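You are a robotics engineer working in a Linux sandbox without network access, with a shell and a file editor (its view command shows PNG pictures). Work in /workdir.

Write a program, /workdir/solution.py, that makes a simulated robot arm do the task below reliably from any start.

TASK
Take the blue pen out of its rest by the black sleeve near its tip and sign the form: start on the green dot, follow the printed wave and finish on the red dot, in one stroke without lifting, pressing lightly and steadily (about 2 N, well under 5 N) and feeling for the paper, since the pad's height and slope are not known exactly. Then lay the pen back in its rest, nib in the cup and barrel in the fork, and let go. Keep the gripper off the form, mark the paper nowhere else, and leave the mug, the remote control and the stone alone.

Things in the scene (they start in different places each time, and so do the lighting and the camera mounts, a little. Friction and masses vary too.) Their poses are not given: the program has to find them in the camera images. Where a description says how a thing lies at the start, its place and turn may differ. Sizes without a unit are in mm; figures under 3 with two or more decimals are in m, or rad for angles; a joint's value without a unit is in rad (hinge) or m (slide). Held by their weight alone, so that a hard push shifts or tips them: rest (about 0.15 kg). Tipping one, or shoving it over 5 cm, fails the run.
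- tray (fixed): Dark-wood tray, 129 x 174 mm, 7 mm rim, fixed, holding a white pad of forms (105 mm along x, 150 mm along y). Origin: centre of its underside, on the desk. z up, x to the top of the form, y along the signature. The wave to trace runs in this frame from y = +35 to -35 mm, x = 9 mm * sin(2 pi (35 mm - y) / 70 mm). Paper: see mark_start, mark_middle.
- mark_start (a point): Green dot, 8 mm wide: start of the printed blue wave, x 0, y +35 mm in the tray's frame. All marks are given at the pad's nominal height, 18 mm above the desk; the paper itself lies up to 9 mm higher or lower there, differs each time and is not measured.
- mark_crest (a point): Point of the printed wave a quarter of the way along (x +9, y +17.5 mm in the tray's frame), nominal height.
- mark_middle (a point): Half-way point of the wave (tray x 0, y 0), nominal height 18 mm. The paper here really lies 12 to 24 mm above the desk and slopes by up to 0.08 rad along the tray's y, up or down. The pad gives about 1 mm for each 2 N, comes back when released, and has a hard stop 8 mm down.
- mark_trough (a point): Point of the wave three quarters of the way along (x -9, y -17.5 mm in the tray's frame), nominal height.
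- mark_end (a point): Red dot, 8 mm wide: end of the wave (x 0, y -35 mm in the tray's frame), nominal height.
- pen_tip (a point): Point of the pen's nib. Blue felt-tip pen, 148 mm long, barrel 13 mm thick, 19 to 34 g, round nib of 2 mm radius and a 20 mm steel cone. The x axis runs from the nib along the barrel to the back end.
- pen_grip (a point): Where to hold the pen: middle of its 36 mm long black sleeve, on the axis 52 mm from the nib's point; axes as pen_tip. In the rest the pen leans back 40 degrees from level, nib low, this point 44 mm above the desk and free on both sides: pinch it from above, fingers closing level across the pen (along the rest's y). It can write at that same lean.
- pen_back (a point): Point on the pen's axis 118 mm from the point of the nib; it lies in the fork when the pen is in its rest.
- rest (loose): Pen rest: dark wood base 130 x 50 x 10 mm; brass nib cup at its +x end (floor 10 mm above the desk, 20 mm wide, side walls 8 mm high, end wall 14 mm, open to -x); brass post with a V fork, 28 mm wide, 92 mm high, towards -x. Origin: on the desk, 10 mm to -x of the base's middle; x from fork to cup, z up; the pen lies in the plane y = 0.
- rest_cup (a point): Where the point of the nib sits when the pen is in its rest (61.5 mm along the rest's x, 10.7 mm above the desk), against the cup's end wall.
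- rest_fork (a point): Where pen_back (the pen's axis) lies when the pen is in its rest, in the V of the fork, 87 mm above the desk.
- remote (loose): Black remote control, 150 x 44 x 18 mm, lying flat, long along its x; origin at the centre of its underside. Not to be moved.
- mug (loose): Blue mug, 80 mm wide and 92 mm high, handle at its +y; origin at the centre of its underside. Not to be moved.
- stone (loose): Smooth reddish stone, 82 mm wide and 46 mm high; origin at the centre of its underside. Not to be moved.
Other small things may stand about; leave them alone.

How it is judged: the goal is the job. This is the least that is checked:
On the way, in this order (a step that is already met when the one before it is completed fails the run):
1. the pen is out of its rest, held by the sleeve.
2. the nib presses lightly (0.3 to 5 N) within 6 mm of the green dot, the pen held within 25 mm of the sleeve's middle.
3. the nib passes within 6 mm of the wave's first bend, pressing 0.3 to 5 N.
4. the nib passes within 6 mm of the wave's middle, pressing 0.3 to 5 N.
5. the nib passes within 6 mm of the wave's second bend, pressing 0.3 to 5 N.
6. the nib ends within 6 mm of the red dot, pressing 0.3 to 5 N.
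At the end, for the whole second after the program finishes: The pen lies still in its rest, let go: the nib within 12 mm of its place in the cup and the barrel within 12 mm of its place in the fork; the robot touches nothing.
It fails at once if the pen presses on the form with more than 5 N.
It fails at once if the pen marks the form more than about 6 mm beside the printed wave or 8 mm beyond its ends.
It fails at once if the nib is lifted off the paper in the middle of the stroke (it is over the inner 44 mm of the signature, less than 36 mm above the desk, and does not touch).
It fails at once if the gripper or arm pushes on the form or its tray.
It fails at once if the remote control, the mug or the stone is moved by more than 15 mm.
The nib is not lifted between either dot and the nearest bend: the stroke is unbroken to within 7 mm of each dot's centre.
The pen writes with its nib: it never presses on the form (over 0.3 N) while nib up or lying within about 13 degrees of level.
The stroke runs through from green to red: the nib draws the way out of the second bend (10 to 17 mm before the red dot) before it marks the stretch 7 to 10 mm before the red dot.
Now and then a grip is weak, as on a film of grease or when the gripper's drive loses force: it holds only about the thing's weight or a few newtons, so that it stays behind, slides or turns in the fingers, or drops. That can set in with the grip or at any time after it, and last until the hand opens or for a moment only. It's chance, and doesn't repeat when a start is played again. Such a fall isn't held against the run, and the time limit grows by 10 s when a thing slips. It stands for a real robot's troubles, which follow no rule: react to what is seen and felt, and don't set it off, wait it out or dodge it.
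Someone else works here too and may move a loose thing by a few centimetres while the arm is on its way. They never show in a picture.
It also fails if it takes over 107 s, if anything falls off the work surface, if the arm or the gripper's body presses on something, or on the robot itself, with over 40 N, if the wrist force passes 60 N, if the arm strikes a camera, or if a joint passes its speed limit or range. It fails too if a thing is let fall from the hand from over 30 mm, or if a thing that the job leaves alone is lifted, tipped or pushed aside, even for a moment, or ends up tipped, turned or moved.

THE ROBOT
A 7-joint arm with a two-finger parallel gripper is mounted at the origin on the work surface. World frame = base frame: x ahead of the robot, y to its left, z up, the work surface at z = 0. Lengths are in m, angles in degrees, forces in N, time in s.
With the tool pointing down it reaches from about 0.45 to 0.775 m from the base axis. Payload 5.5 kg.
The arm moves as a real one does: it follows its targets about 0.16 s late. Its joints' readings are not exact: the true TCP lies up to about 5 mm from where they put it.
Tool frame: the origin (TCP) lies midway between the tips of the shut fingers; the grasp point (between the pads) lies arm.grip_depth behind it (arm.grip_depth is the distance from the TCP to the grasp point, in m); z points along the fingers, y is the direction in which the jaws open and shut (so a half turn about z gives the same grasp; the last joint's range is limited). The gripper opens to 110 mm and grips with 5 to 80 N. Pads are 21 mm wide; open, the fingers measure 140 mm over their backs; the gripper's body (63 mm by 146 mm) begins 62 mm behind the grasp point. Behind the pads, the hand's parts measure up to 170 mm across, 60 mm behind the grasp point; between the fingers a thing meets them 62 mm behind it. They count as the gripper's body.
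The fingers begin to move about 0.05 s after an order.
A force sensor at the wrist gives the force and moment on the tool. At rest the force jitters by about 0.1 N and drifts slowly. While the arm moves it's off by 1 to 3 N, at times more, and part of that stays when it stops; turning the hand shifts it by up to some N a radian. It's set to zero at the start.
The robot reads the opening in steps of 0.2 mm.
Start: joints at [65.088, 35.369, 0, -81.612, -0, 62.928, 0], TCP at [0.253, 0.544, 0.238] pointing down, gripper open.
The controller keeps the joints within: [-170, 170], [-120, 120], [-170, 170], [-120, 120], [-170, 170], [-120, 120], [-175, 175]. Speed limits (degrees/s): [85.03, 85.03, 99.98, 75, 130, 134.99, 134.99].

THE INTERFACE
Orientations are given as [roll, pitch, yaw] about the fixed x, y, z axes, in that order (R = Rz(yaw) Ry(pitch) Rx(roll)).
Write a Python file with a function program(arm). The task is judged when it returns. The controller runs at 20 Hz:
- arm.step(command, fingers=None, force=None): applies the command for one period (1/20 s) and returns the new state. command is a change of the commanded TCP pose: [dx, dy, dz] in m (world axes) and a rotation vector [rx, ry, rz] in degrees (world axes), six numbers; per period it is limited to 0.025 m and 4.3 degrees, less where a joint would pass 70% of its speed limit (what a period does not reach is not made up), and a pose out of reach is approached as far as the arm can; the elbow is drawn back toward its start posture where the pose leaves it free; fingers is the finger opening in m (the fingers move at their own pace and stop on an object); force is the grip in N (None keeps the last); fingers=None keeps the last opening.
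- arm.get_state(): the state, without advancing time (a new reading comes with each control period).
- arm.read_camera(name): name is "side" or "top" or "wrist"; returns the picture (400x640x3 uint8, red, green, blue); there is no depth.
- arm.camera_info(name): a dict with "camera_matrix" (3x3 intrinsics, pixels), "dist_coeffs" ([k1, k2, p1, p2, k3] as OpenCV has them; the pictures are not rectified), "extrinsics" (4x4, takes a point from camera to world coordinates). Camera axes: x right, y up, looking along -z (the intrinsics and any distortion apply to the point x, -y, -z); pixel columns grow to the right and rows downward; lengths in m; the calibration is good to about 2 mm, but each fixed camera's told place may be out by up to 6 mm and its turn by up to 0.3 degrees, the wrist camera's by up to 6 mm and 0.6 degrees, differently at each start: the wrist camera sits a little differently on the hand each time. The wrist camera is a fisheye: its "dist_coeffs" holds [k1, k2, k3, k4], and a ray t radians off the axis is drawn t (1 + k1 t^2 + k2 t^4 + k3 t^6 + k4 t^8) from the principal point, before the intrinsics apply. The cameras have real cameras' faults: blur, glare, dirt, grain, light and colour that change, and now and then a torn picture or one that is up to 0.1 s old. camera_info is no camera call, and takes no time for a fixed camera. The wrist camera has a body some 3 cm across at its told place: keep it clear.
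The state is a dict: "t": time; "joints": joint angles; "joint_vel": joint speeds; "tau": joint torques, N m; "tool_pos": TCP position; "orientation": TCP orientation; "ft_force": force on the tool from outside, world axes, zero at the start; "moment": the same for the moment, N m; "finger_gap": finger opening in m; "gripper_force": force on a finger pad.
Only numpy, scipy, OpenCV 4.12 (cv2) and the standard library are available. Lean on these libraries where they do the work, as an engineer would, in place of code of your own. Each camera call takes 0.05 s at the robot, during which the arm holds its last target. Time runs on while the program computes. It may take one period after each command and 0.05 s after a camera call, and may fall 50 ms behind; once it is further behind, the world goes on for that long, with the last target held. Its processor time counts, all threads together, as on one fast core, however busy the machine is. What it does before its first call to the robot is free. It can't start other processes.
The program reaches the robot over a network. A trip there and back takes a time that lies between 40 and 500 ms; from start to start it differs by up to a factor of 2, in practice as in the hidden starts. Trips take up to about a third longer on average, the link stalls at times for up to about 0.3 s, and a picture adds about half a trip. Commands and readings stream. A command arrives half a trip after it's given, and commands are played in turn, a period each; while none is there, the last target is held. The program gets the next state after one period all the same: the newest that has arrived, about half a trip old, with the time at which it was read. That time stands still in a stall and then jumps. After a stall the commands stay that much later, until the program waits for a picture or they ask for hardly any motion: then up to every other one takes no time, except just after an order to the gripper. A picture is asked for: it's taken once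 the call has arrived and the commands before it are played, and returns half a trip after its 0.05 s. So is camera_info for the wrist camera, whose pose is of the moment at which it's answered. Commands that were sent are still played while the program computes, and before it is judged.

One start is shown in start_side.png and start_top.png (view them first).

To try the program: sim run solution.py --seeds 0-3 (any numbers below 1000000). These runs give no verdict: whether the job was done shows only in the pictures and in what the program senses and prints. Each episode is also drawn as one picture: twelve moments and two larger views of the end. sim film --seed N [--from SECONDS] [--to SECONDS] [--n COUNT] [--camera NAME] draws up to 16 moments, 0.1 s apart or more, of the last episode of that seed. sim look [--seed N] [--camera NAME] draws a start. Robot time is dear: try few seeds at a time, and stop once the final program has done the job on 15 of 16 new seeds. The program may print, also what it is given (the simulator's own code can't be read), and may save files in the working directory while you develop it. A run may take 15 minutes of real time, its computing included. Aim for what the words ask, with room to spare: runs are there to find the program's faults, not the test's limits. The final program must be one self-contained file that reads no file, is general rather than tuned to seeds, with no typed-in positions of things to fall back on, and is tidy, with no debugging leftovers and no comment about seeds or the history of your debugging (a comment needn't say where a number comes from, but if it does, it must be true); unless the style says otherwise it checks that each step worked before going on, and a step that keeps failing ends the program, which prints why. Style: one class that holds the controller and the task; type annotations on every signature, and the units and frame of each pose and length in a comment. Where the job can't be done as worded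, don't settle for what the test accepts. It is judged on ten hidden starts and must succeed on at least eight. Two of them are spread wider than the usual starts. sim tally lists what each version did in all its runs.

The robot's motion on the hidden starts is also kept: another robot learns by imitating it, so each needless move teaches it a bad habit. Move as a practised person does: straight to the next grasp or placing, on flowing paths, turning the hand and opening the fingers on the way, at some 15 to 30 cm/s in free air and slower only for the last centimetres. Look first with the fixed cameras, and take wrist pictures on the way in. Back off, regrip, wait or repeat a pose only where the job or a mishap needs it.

View /workdir/start_side.png

View /workdir/start_top.png

```bash
cd /workdir; ls -la; sim --help; sim run --help; sim look --help; sim film --help; nproc; python3 -c "import cv2,scipy,sys;print(cv2.__version__,scipy.__version__,sys.version)"; python3 -c "import matplotlib"
```

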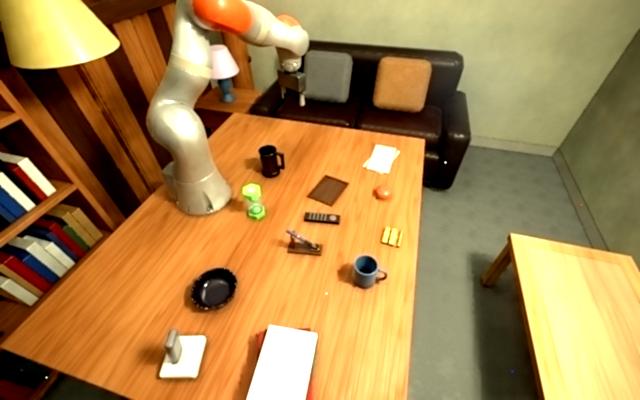

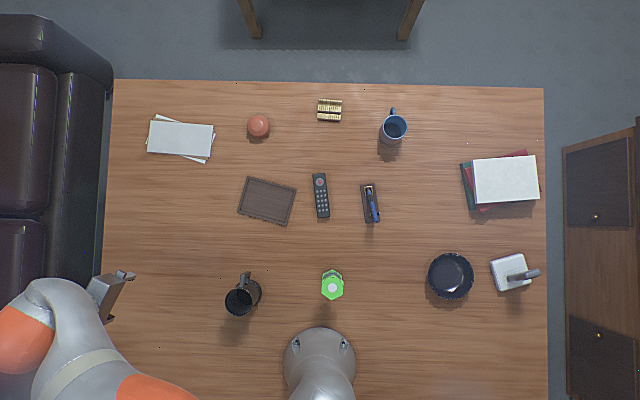

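```text
total 708
drwxr-xr-x  3 agent agent   4096 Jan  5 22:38 .
drwxr-xr-x 23 root  root    4096 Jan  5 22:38 ..
drwxr-xr-x  2 agent agent   4096 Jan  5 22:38 pics
-rw-r--r--  1 agent agent 313064 Jan  1  1970 start_side.png
-rw-r--r--  1 agent agent 397058 Jan  1  1970 start_top.png
usage: sim [-h] {run,look,film,tally} ...

positional arguments:
  {run,look,film,tally}

options:
  -h, --help            show this help message and exit
usage: sim run [-h] [--seeds SEEDS] [--film] program

positional arguments:
  program

options:
  -h, --help     show this help message and exit
  --seeds SEEDS
  --film
usage: sim look [-h] [--seed SEED] [--camera CAMERA]

options:
  -h, --help       show this help message and exit
  --seed SEED
  --camera CAMERA
usage: sim film [-h] [--seed SEED] [--from START] [--to STOP] [--n N]
                [--camera CAMERA]

options:
  -h, --help       show this help message and exit
  --seed SEED
  --from START
  --to STOP
  --n N
  --camera CAMERA
4
4.12.0 1.16.1 3.13.15 (main, Aug  5 2026, 12:25:43) [GCC 15.3.0]
Traceback (most recent call last):
  File "<string>", line 1, in <module>
    import matplotlib
ModuleNotFoundError: No module named 'matplotlib'
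```

```bash
cd /workdir; python3 -c "
import cv2,numpy as np
a=cv2.imread('start_top.png')[150:250,220:400];b=cv2.imread('start_side.png')[165:265,240:420]
cv2.imwrite('z.png',cv2.resize(np.vstack([a,b]),None,fx=6,fy=6,interpolation=cv2.INTER_CUBIC))"
for s in 0 1 2; do sim look --seed $s --camera top; done; sim look --seed 0 --camera wrist; sim look --seed 3; ls pics; sim tally
```

View /workdir/z.png

```text
picture: /workdir/pics/look_1.png
picture: /workdir/pics/look_2.png
picture: /workdir/pics/look_3.png
picture: /workdir/pics/look_4.png
picture: /workdir/pics/look_5.png
look_1.png
look_2.png
look_3.png
look_4.png
look_5.png
no runs yet
```

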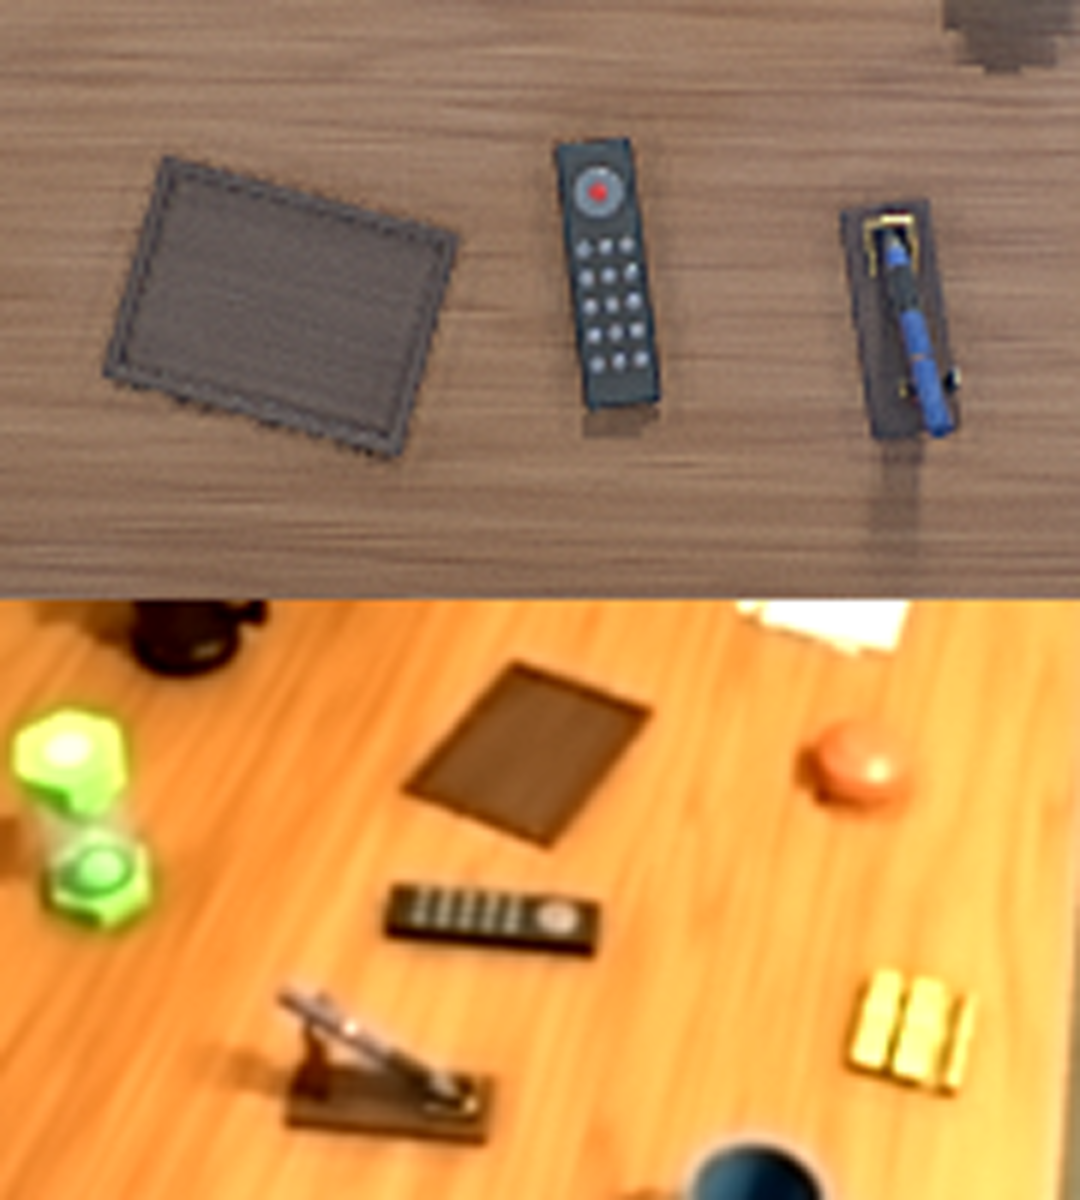

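```bash
cd /workdir; python3 -c "
import cv2,numpy as np
I=[cv2.imread(f'pics/look_{i}.png') for i in range(1,6)]
print([i.shape for i in I])
cv2.imwrite('z.png',np.vstack([np.hstack(I[:2]),np.hstack(I[2:4])]))"
```

View /workdir/z.png

View /workdir/pics/look_5.png

```text
[(400, 640, 3), (400, 640, 3), (400, 640, 3), (400, 640, 3), (400, 640, 3)]
```

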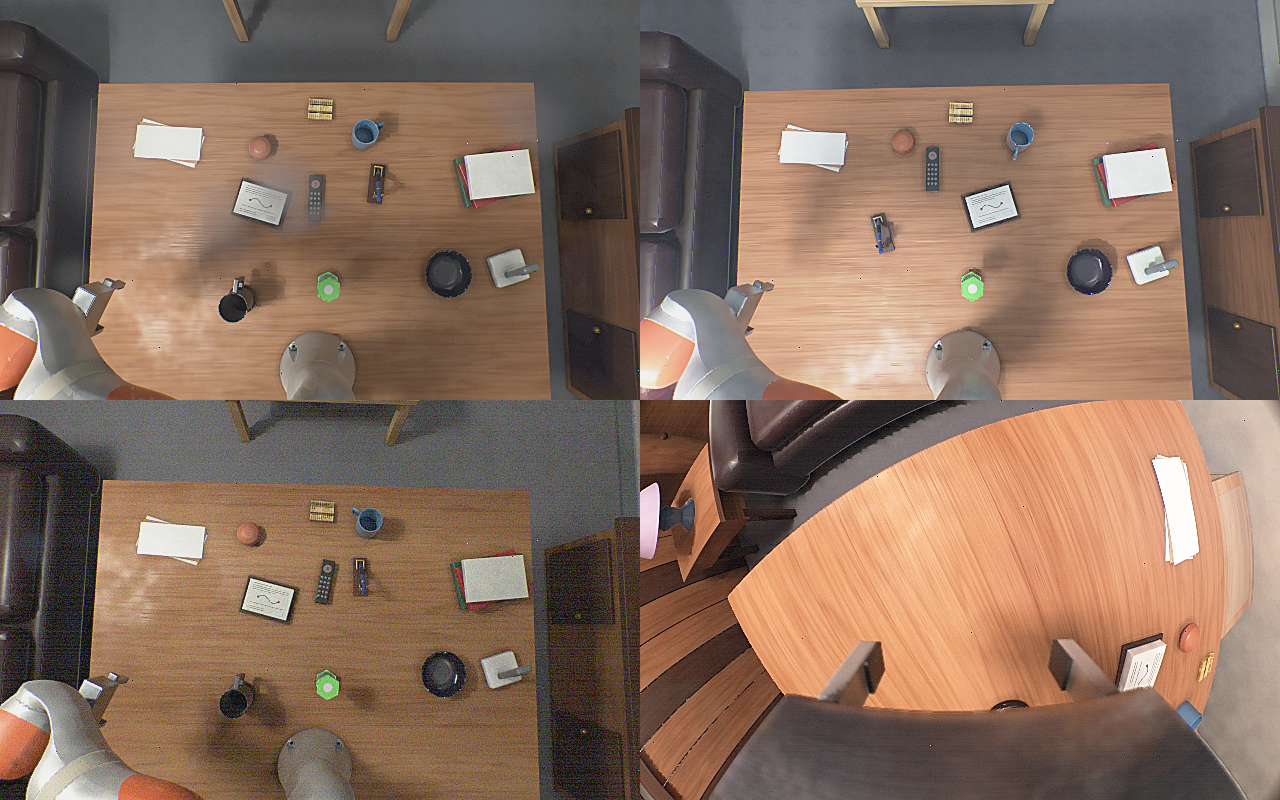

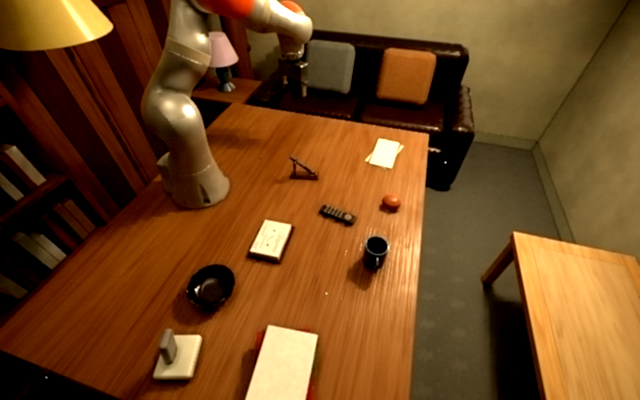

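```bash
cd /workdir; mkdir -p looks data; time (for s in $(seq 0 39); do p=$(sim look --seed $s --camera top | cut -d' ' -f2); cp $p looks/top_$s.png; done); python3 -c "
import cv2,numpy as np
I=[cv2.imread(f'looks/top_{i}.png')[90:320,190:450] for i in range(40)]
cv2.imwrite('z.png',np.vstack([np.hstack(I[i:i+8]) for i in range(0,40,8)]))"
```

View /workdir/z.png

```text

real	1m17.889s
user	0m1.305s
sys	0m0.329s
```

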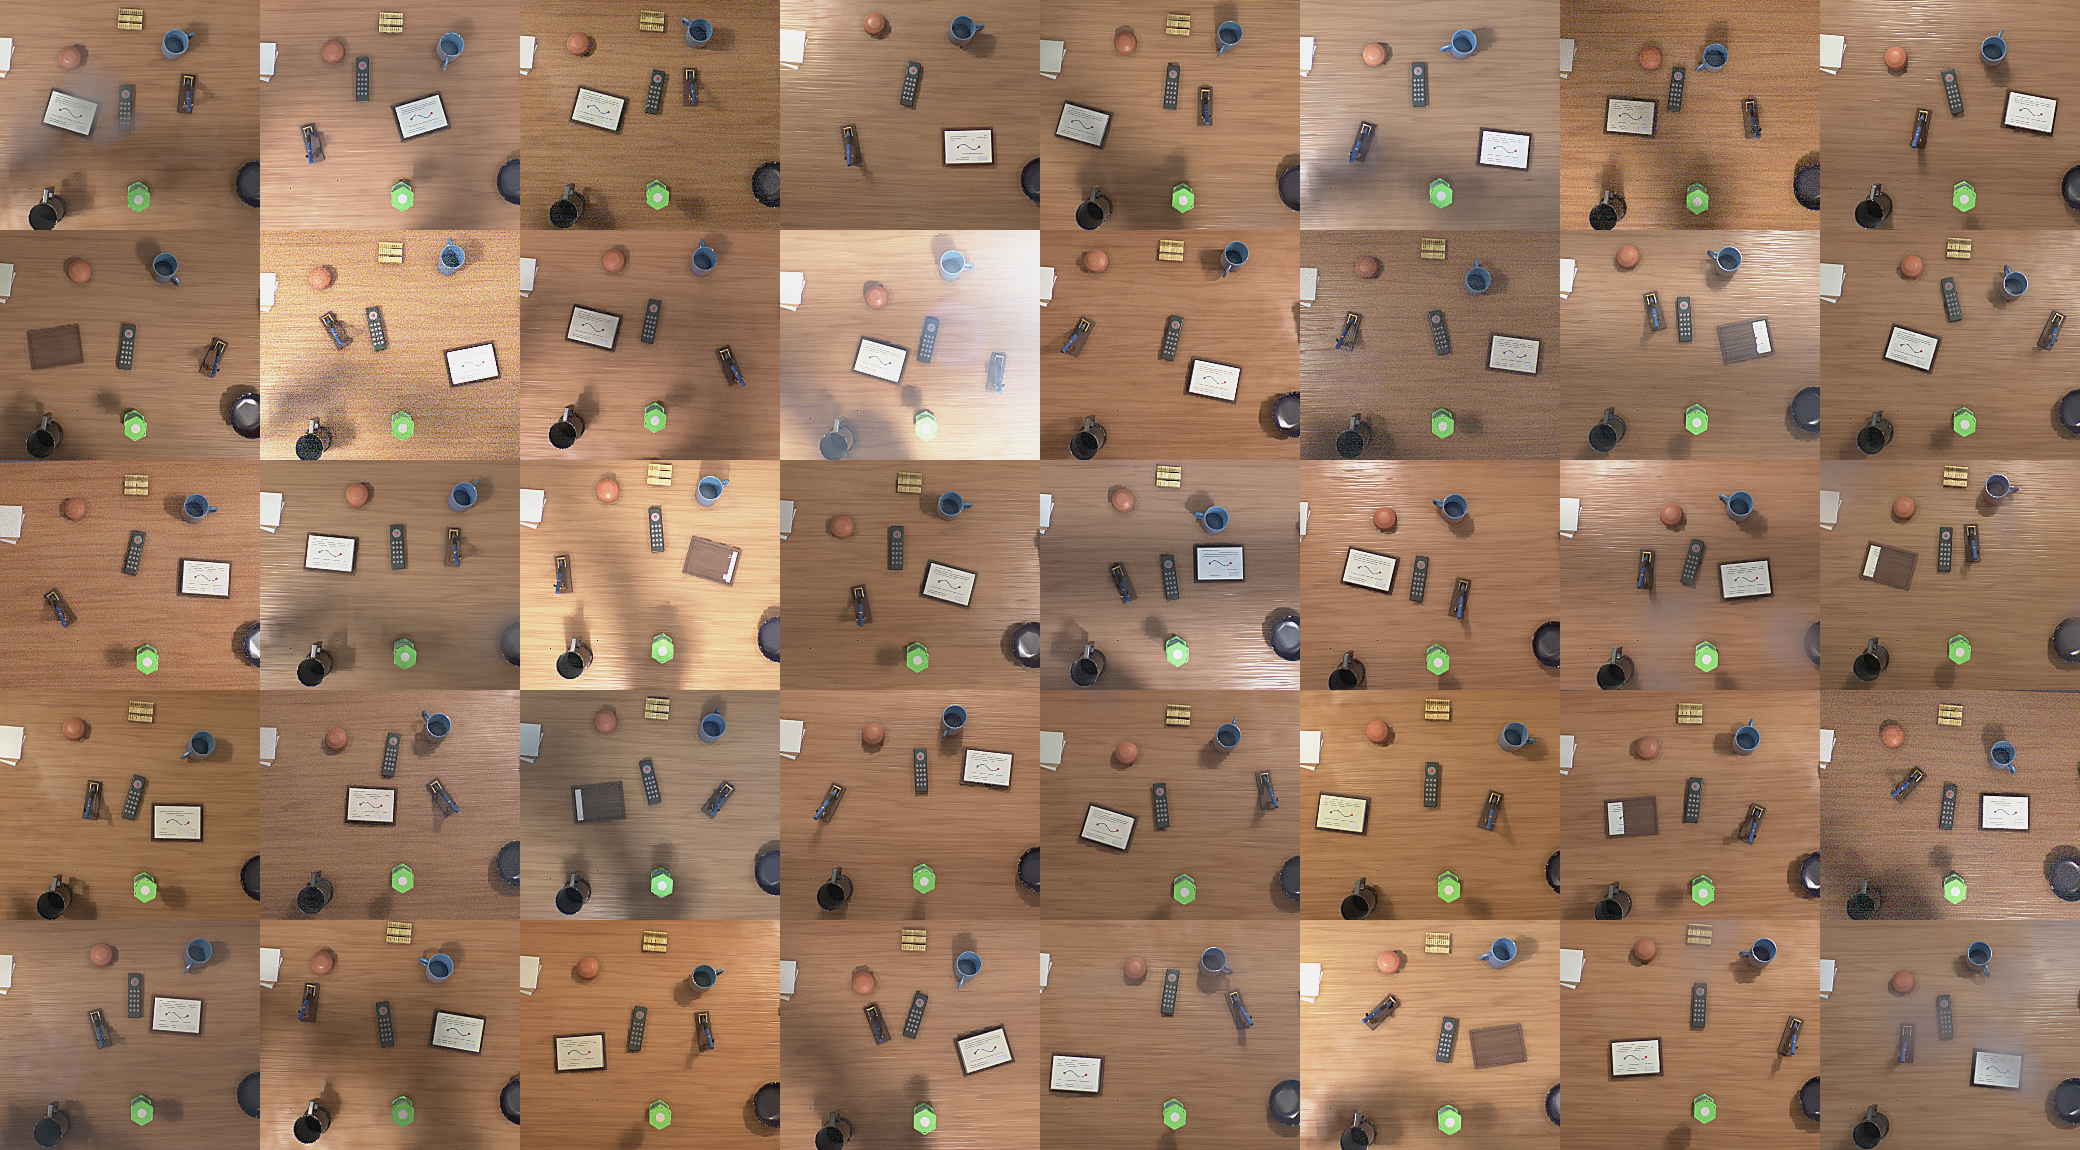

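```bash
cd /workdir; cat > grab.py <<'E'
import numpy as np, pickle, time, os, sys
def program(arm):
    d={}
    s=arm.get_state(); print(s, arm.grip_depth)
    for n in ['top','side','wrist']:
        d[n]=(arm.read_camera(n),arm.camera_info(n)); print(n,arm.get_state()['t'],d[n][1])
    d['s']=s
    for i in range(10): s=arm.step([0]*6); print(s['t'],s['ft_force'])
    d['top2']=(arm.read_camera('top'),arm.camera_info('top'))
    fn=f'/workdir/data/g_{time.time():.3f}.pkl'
    pickle.dump(d,open(fn,'wb')); print(fn, os.getcwd())
E
time sim run grab.py --seeds 14; ls data pics | tail -50
```

```text
seed 14: ran (2.98 s)
  peaks (forces smoothed over 0.04 s; joint_speed as a share of its limit): {'wrist_N': 0.03, 'joint_speed': 0.0}
  printed:
    {'t': 0.0, 'joints': array([ 6.50860965e+01,  3.53701072e+01, -4.10678464e-03, -8.16120485e+01,
            6.23525425e-03,  6.29284293e+01,  7.43174100e-04]), 'joint_vel': array([-0.02855637, -0.05833727,  0.06671205, -0.012824  , -0.03258528,
           -0.05042927, -0.00249463]), 'tau': array([ 5.04106157e-03, -6.02726303e+01, -4.67522231e-01,  2.46513575e+01,
           -6.34461014e-01,  2.08050660e-02,  1.24364933e-02]), 'tool_pos': array([0.2527739 , 0.54417881, 0.23749572]), 'orientation': array([ 1.79996820e+02,  8.94149543e-02, -1.14920829e+02]), 'ft_force': array([0., 0., 0.]), 'moment': array([-0.00145574, -0.00418625, -0.00434839]), 'gripper_force': 0.0, 'finger_gap': 0.110536} 0.0125
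    top 0.1833 {'camera_matrix': array([[366.73,   0.  , 320.78],
           [  0.  , 366.79, 191.74],
           [  0.  ,   0.  ,   1.  ]]), 'dist_coeffs': array([-3.283e-02,  3.659e-02, -2.300e-04,  3.000e-05, -1.260e-02]), 'extrinsics': array([[ 0.02282313,  0.99843726, -0.05101122,  0.48551247],
           [-0.99969919,  0.02325081,  0.00780633,  0.00165884],
           [ 0.00898018,  0.05081772,  0.99866757,  1.23423166],
           [ 0.        ,  0.        ,  0.        ,  1.        ]])}
    side 0.4583 {'camera_matrix': array([[291.41111111,   0.        , 320.62222222],
           [  0.        , 291.23333333, 203.58888889],
           [  0.        ,   0.        ,   1.        ]]), 'dist_coeffs': array([0., 0., 0., 0., 0.]), 'extrinsics': array([[ 9.62670203e-01, -1.96712418e-01,  1.85930914e-01,
             7.77033462e-01],
           [ 2.70677076e-01,  6.99670733e-01, -6.61207067e-01,
            -7.67458528e-01],
           [-2.27780582e-05,  6.86851578e-01,  7.26797709e-01,
             9.16906373e-01],
           [ 0.00000000e+00,  0.00000000e+00,  0.00000000e+00,
             1.00000000e+00]])}
    wrist 0.8333 {'camera_matrix': array([[247.428,   0.   , 318.264],
           [  0.   , 247.496, 201.052],
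           [  0.   ,   0.   ,   1.   ]]), 'dist_coeffs': array([-2.369e-02,  2.620e-03, -2.030e-03,  9.000e-05]), 'extrinsics': array([[ 9.06808791e-01,  4.02963224e-01,  1.23767750e-01,
             2.80372116e-01],
           [-4.21542004e-01,  8.67115849e-01,  2.65353430e-01,
             6.13750111e-01],
           [-3.93303707e-04, -2.92798128e-01,  9.56174200e-01,
             3.74344440e-01],
           [ 0.00000000e+00,  0.00000000e+00,  0.00000000e+00,
             1.00000000e+00]])}
    0.8667 [ 0.02937443  0.0113318  -0.04998081]
    0.9333 [ 0.07346221  0.01769961 -0.08462847]
    0.9667 [ 0.00512105  0.04790651 -0.17920407]
    1.025 [ 0.05648105  0.05190448 -0.08024209]
    1.075 [ 0.06755752 -0.02637049 -0.14343761]
    1.1083 [0.0785886  0.03480081 0.03228483]
    1.1833 [ 0.05237439  0.0309386  -0.05700592]
    1.2167 [ 0.09227178  0.04448701 -0.05747196]
    1.275 [ 0.09599293  0.08436458 -0.04958799]
    1.3333 [ 0.0673145  -0.02001436 -0.11012535]
    /workdir/data/g_1799214614.149.pkl /workdir
seed 14 drawn, picture: /workdir/pics/film_1_14.png
1 run
data:
g_1799214614.149.pkl

pics:
film_1_14.png
look_1.png
look_10.png
look_11.png
look_12.png
look_13.png
look_14.png
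look_15.png
look_16.png
look_17.png
look_18.png
look_19.png
look_2.png
look_20.png
look_21.png
look_22.png
look_23.png
look_24.png
look_25.png
look_26.png
look_27.png
look_28.png
look_29.png
look_3.png
look_30.png
look_31.png
look_32.png
look_33.png
look_34.png
look_35.png
look_36.png
look_37.png
look_38.png
look_39.png
look_4.png
look_40.png
look_41.png
look_42.png
look_43.png
look_44.png
look_45.png
look_5.png
look_6.png
look_7.png
look_8.png
look_9.png

real	0m6.661s
user	0m0.033s
sys	0m0.013s
```

```bash
cd /workdir; rm pics/look_*; python3 -c "
import cv2,numpy as np,pickle,glob
from scipy.spatial.transform import Rotation as R
d=pickle.load(open(glob.glob('data/g_*')[0],'rb'))
s=d['s'];T=np.eye(4);T[:3,:3]=R.from_euler('xyz',s['orientation'],degrees=True).as_matrix();T[:3,3]=s['tool_pos']
print(np.round(np.linalg.inv(T)@d['wrist'][1]['extrinsics'],4))
a=np.hstack([d['top'][0][150:250,260:420],d['top2'][0][150:250,260:420],d['side'][0][180:280,220:380]])[...,::-1]
cv2.imwrite('z.png',cv2.resize(a,None,fx=4,fy=4,interpolation=cv2.INTER_CUBIC))"
```

View /workdir/z.png

```text
[[ 2.000e-04 -9.557e-01 -2.943e-01 -7.490e-02]
 [-1.000e+00 -1.000e-04 -4.000e-04  4.300e-03]
 [ 3.000e-04  2.943e-01 -9.557e-01 -1.367e-01]
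 [ 0.000e+00  0.000e+00  0.000e+00  1.000e+00]]
```

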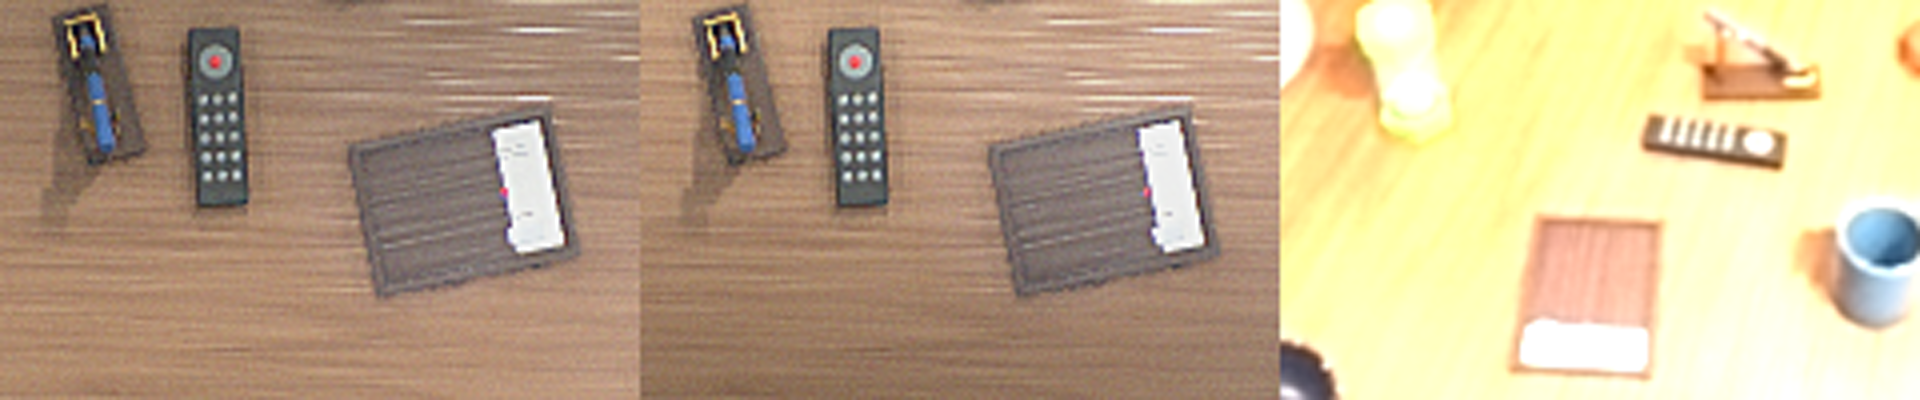

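```bash
cd /workdir; cat > vis.py <<'E'
import cv2, numpy as np
from scipy import ndimage, optimize
from scipy.spatial.transform import Rotation
Array=np.ndarray
View=dict

def frame(position, yaw=0.0):
    T=np.eye(4); T[:3,:3]=Rotation.from_euler('z',yaw).as_matrix(); T[:len(position),3]=position; return T
def apply(T,p): return np.asarray(p)@T[:3,:3].T+T[:3,3]
def project(view,points):
    p=apply(np.linalg.inv(view['extrinsics']),points)*[1,-1,-1]
    k=view['dist_coeffs'];K=view['camera_matrix']
    if len(k)==4:
        r=np.hypot(p[...,0],p[...,1])+1e-12; t=np.arctan2(r,p[...,2])
        xy=p[...,:2]*(t*np.polyval([*k[::-1],1],t*t)/r)[...,None]
    else:
        xy=p[...,:2]/p[...,2:]; r2=(xy**2).sum(-1,keepdims=True)
        xy=xy*np.polyval([k[4],k[1],k[0],1],r2)
    return xy*[K[0,0],K[1,1]]+K[:2,2]
def sample(img,px):
    m=np.asarray(px,np.float32).reshape(-1,px.shape[-2],2)
    return cv2.remap(img,m,None,cv2.INTER_LINEAR,borderMode=cv2.BORDER_REPLICATE).reshape(px.shape[:-1]+img.shape[2:])

CELL=0.003
def plan_view(view,img,z):
    x,y=np.meshgrid(np.arange(0.25,0.92,CELL),np.arange(-0.55,0.55,CELL),indexing='ij')
    g=np.dstack([x,y,np.full_like(x,z)])
    return g,sample(img,project(view,g))
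def dark_rectangles(view,size,z,count):
    grey=np.log(view['image'][...,0].astype(np.float32)+20)
    g,plan=plan_view(view,cv2.GaussianBlur(grey,(0,0),0.7),z)
    gx=cv2.Sobel(plan,cv2.CV_32F,0,1)/4; gy=cv2.Sobel(plan,cv2.CV_32F,1,0)/4
    yaws=np.radians(np.arange(-90,90,4.0)); S=[]
    pad=45; h,w=plan.shape
    for yaw in yaws:
        sides=[]
        for k in range(4):
            a=yaw+k*np.pi/2; n=np.array([np.cos(a),np.sin(a)]); t=np.array([-n[1],n[0]])
            e=np.pad(np.clip(gx*float(n[0])+gy*float(n[1]),-0.1,0.2),pad)
            o=np.rint((n*size[k%2]/2+np.linspace(-.42,.42,9)[:,None]*size[1-k%2]*t)/CELL).astype(int)+pad
            sides.append(sum(e[i:i+h,j:j+w] for i,j in o)/9/0.2)
        S.append((sum(sides)/4+np.min(sides,0))/2)
    S=np.array(S); best=S.max(0)
    pk=np.argwhere(best==ndimage.maximum_filter(best,7))
    pk=sorted(map(tuple,pk),key=lambda p:-best[p])[:count]
    return [(float(best[p]),np.array([*g[p][:2],yaws[S[:,p[0],p[1]].argmax()]])) for p in pk]
E
cat > t1.py <<'E'
from vis import *
import pickle,glob,time
info=pickle.load(open(glob.glob('data/g_*')[0],'rb'))['top'][1]
for i in range(40):
    v=dict(info,image=cv2.imread(f'looks/top_{i}.png')[...,::-1].copy())
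    t=time.process_time(); r=dark_rectangles(v,(0.129,0.174),0.005,2); t=time.process_time()-t
    q=dark_rectangles(v,(0.130,0.05),0.007,3)
    print(i,round(t,2),[(round(s,2),p.round(2).tolist()) for s,p in r],'|',[(round(s,2),p.round(2).tolist()) for s,p in q])
E
python3 t1.py
```

```text
0 0.12 [(0.57, [0.51, 0.19, -0.31]), (0.27, [0.72, -0.18, -0.66])] | [(0.86, [0.58, -0.19, -0.03]), (0.45, [0.55, 0.01, -0.03]), (0.4, [0.33, -0.47, 1.08])]
1 0.09 [(1.0, [0.5, -0.11, 0.31]), (1.0, [0.5, -0.11, 0.31])] | [(0.89, [0.41, 0.25, 0.31]), (0.55, [0.65, 0.09, 0.03]), (0.44, [0.6, 0.09, 0.03])]
2 0.1 [(1.0, [0.52, 0.17, -0.24]), (0.47, [0.6, -0.08, 0.1])] | [(0.91, [0.6, -0.14, 0.03]), (0.54, [0.54, 0.02, -1.57]), (0.51, [0.59, -0.14, -0.03])]
3 0.09 [(0.98, [0.4, -0.2, 0.03]), (0.29, [0.42, -0.2, 0.03])] | [(0.81, [0.4, 0.19, 0.24]), (0.6, [0.39, 0.19, 0.17]), (0.53, [0.59, -0.0, -0.1])]
4 0.12 [(1.0, [0.47, 0.28, -0.24]), (0.4, [0.56, -0.07, -0.45])] | [(0.99, [0.54, -0.12, 0.03]), (0.81, [0.62, -0.01, -0.1]), (0.48, [0.45, 0.22, -0.24])]
5 0.09 [(0.98, [0.39, -0.26, -0.1]), (0.28, [0.4, -0.24, -0.1])] | [(0.79, [0.41, 0.22, -0.31]), (0.49, [0.4, 0.22, -0.31]), (0.46, [0.39, -0.32, -0.1])]
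6 0.08 [(0.98, [0.5, 0.19, -0.1]), (0.33, [0.49, 0.13, -0.03])] | [(0.93, [0.5, -0.21, 0.17]), (0.72, [0.61, 0.04, -0.1]), (0.46, [0.36, -0.42, -1.15])]
7 0.09 [(0.96, [0.52, -0.27, -0.17]), (0.38, [0.5, -0.27, -0.17])] | [(0.76, [0.56, -0.02, 0.24]), (0.7, [0.46, 0.09, -0.17]), (0.5, [0.31, -0.43, -1.08])]
8 0.08 [(0.79, [0.49, 0.25, 0.17]), (0.32, [0.29, -0.41, -0.45])] | [(0.8, [0.47, -0.29, -0.38]), (0.8, [0.51, 0.0, -0.1]), (0.49, [0.6, -0.47, -0.1])]
9 0.09 [(1.0, [0.45, -0.28, 0.24]), (1.0, [0.45, -0.28, 0.24])] | [(0.84, [0.55, 0.18, 0.59]), (0.53, [0.81, -0.2, -0.1]), (0.5, [0.56, 0.04, 0.24])]
10 0.09 [(1.0, [0.56, 0.19, -0.24]), (0.38, [0.58, 0.18, -0.17])] | [(0.95, [0.44, -0.27, 0.31]), (0.61, [0.6, -0.01, -0.17]), (0.6, [0.43, -0.28, 0.45])]
11 0.1 [(0.98, [0.45, 0.09, -0.24]), (0.26, [0.44, 0.05, -0.24])] | [(0.75, [0.54, -0.07, -0.17]), (0.69, [0.42, -0.29, -0.17]), (0.42, [0.5, -0.06, -0.24])]
12 0.09 [(1.0, [0.39, -0.15, -0.17]), (0.35, [0.52, -0.04, 1.36])] | [(0.63, [0.53, 0.3, -0.31]), (0.6, [0.59, -0.45, 0.17]), (0.59, [0.81, -0.21, -0.66])]
13 0.08 [(0.96, [0.48, -0.29, -0.1]), (0.32, [0.48, -0.31, -0.1])] | [(0.79, [0.54, 0.26, -0.24]), (0.56, [0.57, -0.03, 0.38]), (0.49, [0.72, -0.2, -1.57])]
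14 0.08 [(0.74, [0.52, -0.19, 0.24]), (0.35, [0.61, 0.07, -0.1])] | [(0.8, [0.62, 0.12, 0.31]), (0.49, [0.56, 0.02, 0.03]), (0.49, [0.61, 0.02, 0.1])]
15 0.08 [(1.0, [0.49, 0.12, -0.31]), (0.31, [0.48, 0.1, -0.31])] | [(0.81, [0.56, -0.35, -0.38]), (0.49, [0.51, 0.18, -0.24]), (0.45, [0.56, -0.5, 0.17])]
16 0.07 [(0.94, [0.5, -0.26, -0.03]), (0.29, [0.28, -0.45, 0.52])] | [(0.94, [0.39, 0.23, 0.59]), (0.54, [0.33, -0.47, 1.36]), (0.54, [0.6, -0.02, -0.24])]
17 0.09 [(0.97, [0.57, 0.2, -0.1]), (0.36, [0.62, 0.04, 0.03])] | [(0.66, [0.6, -0.21, -0.03]), (0.63, [0.62, -0.02, 0.1]), (0.51, [0.57, -0.03, 0.03])]
18 0.09 [(0.95, [0.56, -0.21, -0.24]), (0.32, [0.34, -0.43, 0.66])] | [(0.88, [0.5, 0.28, 0.1]), (0.84, [0.68, -0.02, 0.1]), (0.46, [0.81, -0.2, -0.87])]
19 0.08 [(1.0, [0.48, -0.14, -0.24]), (1.0, [0.48, -0.14, -0.24])] | [(0.94, [0.4, 0.16, 0.24]), (0.57, [0.74, -0.1, -1.57]), (0.49, [0.31, -0.47, 0.66])]
20 0.09 [(1.0, [0.55, -0.17, 0.03]), (1.0, [0.55, -0.17, 0.03])] | [(0.96, [0.48, 0.15, 0.38]), (0.82, [0.51, -0.0, 0.17]), (0.57, [0.66, -0.16, 0.31])]
21 0.09 [(0.98, [0.52, 0.2, -0.17]), (0.38, [0.5, 0.13, -0.17])] | [(0.94, [0.43, -0.11, -0.24]), (0.65, [0.47, 0.03, -0.1]), (0.61, [0.51, 0.03, -0.1])]
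22 0.09 [(0.88, [0.49, -0.19, 0.1]), (0.41, [0.48, -0.19, 0.1])] | [(0.97, [0.52, 0.14, -0.03]), (0.67, [0.53, -0.01, -0.17]), (0.66, [0.57, -0.02, -0.24])]
23 0.08 [(0.9, [0.53, 0.2, -0.24]), (0.47, [0.6, -0.02, 1.5])] | [(0.96, [0.61, -0.08, 0.1]), (0.52, [0.57, 0.01, -0.1]), (0.49, [0.54, 0.26, -0.24])]
24 0.08 [(0.99, [0.45, -0.17, 0.03]), (0.51, [0.51, 0.04, -0.1])] | [(0.98, [0.52, 0.12, -0.1]), (0.7, [0.55, -0.02, -0.24]), (0.49, [0.7, -0.24, -0.66])]
25 0.1 [(1.0, [0.5, 0.06, -0.03]), (0.42, [0.32, -0.42, 0.03])] | [(0.78, [0.53, -0.18, 0.59]), (0.73, [0.62, 0.0, -0.1]), (0.61, [0.65, -0.0, -0.17])]
26 0.09 [(0.92, [0.51, 0.17, 0.1]), (0.33, [0.51, 0.13, 0.1])] | [(0.98, [0.53, -0.23, -0.66]), (0.75, [0.6, 0.0, 0.24]), (0.44, [0.55, -0.01, 0.24])]
27 0.09 [(0.92, [0.63, -0.26, -0.1]), (0.36, [0.62, -0.26, -0.1])] | [(0.73, [0.51, 0.26, -0.45]), (0.69, [0.6, -0.04, 0.1]), (0.55, [0.49, 0.26, -0.59])]
28 0.09 [(1.0, [0.42, 0.2, -0.31]), (0.41, [0.41, 0.2, -0.24])] | [(0.83, [0.56, -0.32, 0.17]), (0.69, [0.48, 0.02, 0.1]), (0.47, [0.44, 0.06, -1.57])]
29 0.08 [(1.0, [0.47, 0.29, -0.1]), (0.31, [0.47, 0.27, -0.1])] | [(0.92, [0.49, -0.21, -0.31]), (0.64, [0.55, -0.01, 0.1]), (0.5, [0.59, -0.01, -0.1])]
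30 0.09 [(0.91, [0.46, 0.19, 0.1]), (0.29, [0.66, -0.15, -1.57])] | [(0.8, [0.45, -0.21, -0.38]), (0.68, [0.54, -0.02, -0.1]), (0.55, [0.33, -0.48, 1.01])]
31 0.09 [(0.98, [0.48, -0.19, 0.03]), (0.33, [0.61, -0.15, -1.29])] | [(0.92, [0.57, 0.14, -0.73]), (0.77, [0.52, -0.0, -0.1]), (0.54, [0.47, 0.01, -0.1])]
32 0.09 [(0.96, [0.57, -0.16, -0.03]), (0.38, [0.32, -0.46, 0.03])] | [(0.81, [0.53, 0.1, 0.31]), (0.51, [0.66, -0.02, -0.1]), (0.47, [0.32, -0.5, -0.03])]
33 0.08 [(0.88, [0.52, -0.23, -0.1]), (0.34, [0.63, 0.31, -0.31])] | [(0.88, [0.61, 0.27, -0.1]), (0.76, [0.56, 0.02, 0.17]), (0.46, [0.77, -0.18, -0.31])]
34 0.08 [(1.0, [0.44, 0.23, 0.1]), (1.0, [0.44, 0.23, 0.1])] | [(0.96, [0.52, -0.18, 0.17]), (0.65, [0.5, 0.04, -0.17]), (0.53, [0.47, 0.09, -1.57])]
35 0.09 [(0.96, [0.46, -0.26, 0.31]), (0.43, [0.56, 0.05, 0.38])] | [(0.98, [0.54, 0.11, 0.38]), (0.85, [0.59, -0.02, -0.31]), (0.45, [0.51, 0.05, -1.22])]
36 0.09 [(0.87, [0.37, 0.31, -0.03]), (0.35, [0.35, 0.31, -0.03])] | [(0.71, [0.63, 0.0, -0.1]), (0.58, [0.6, -0.23, 0.31]), (0.44, [0.33, -0.45, 0.87])]
37 0.09 [(0.84, [0.48, -0.23, 0.17]), (0.24, [0.49, -0.2, -1.43])] | [(0.89, [0.58, 0.16, -0.8]), (0.77, [0.51, -0.06, -0.17]), (0.47, [0.78, -0.23, -1.08])]
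38 0.08 [(0.98, [0.42, 0.18, 0.1]), (0.3, [0.41, 0.15, -1.5])] | [(0.78, [0.5, -0.34, -0.38]), (0.64, [0.58, -0.03, -0.1]), (0.54, [0.79, -0.23, -1.36])]
39 0.09 [(0.51, [0.39, -0.17, -0.1]), (0.29, [0.3, -0.41, 0.45])] | [(0.68, [0.48, 0.14, -0.03]), (0.48, [0.58, -0.47, 0.1]), (0.47, [0.76, -0.08, -0.45])]
```

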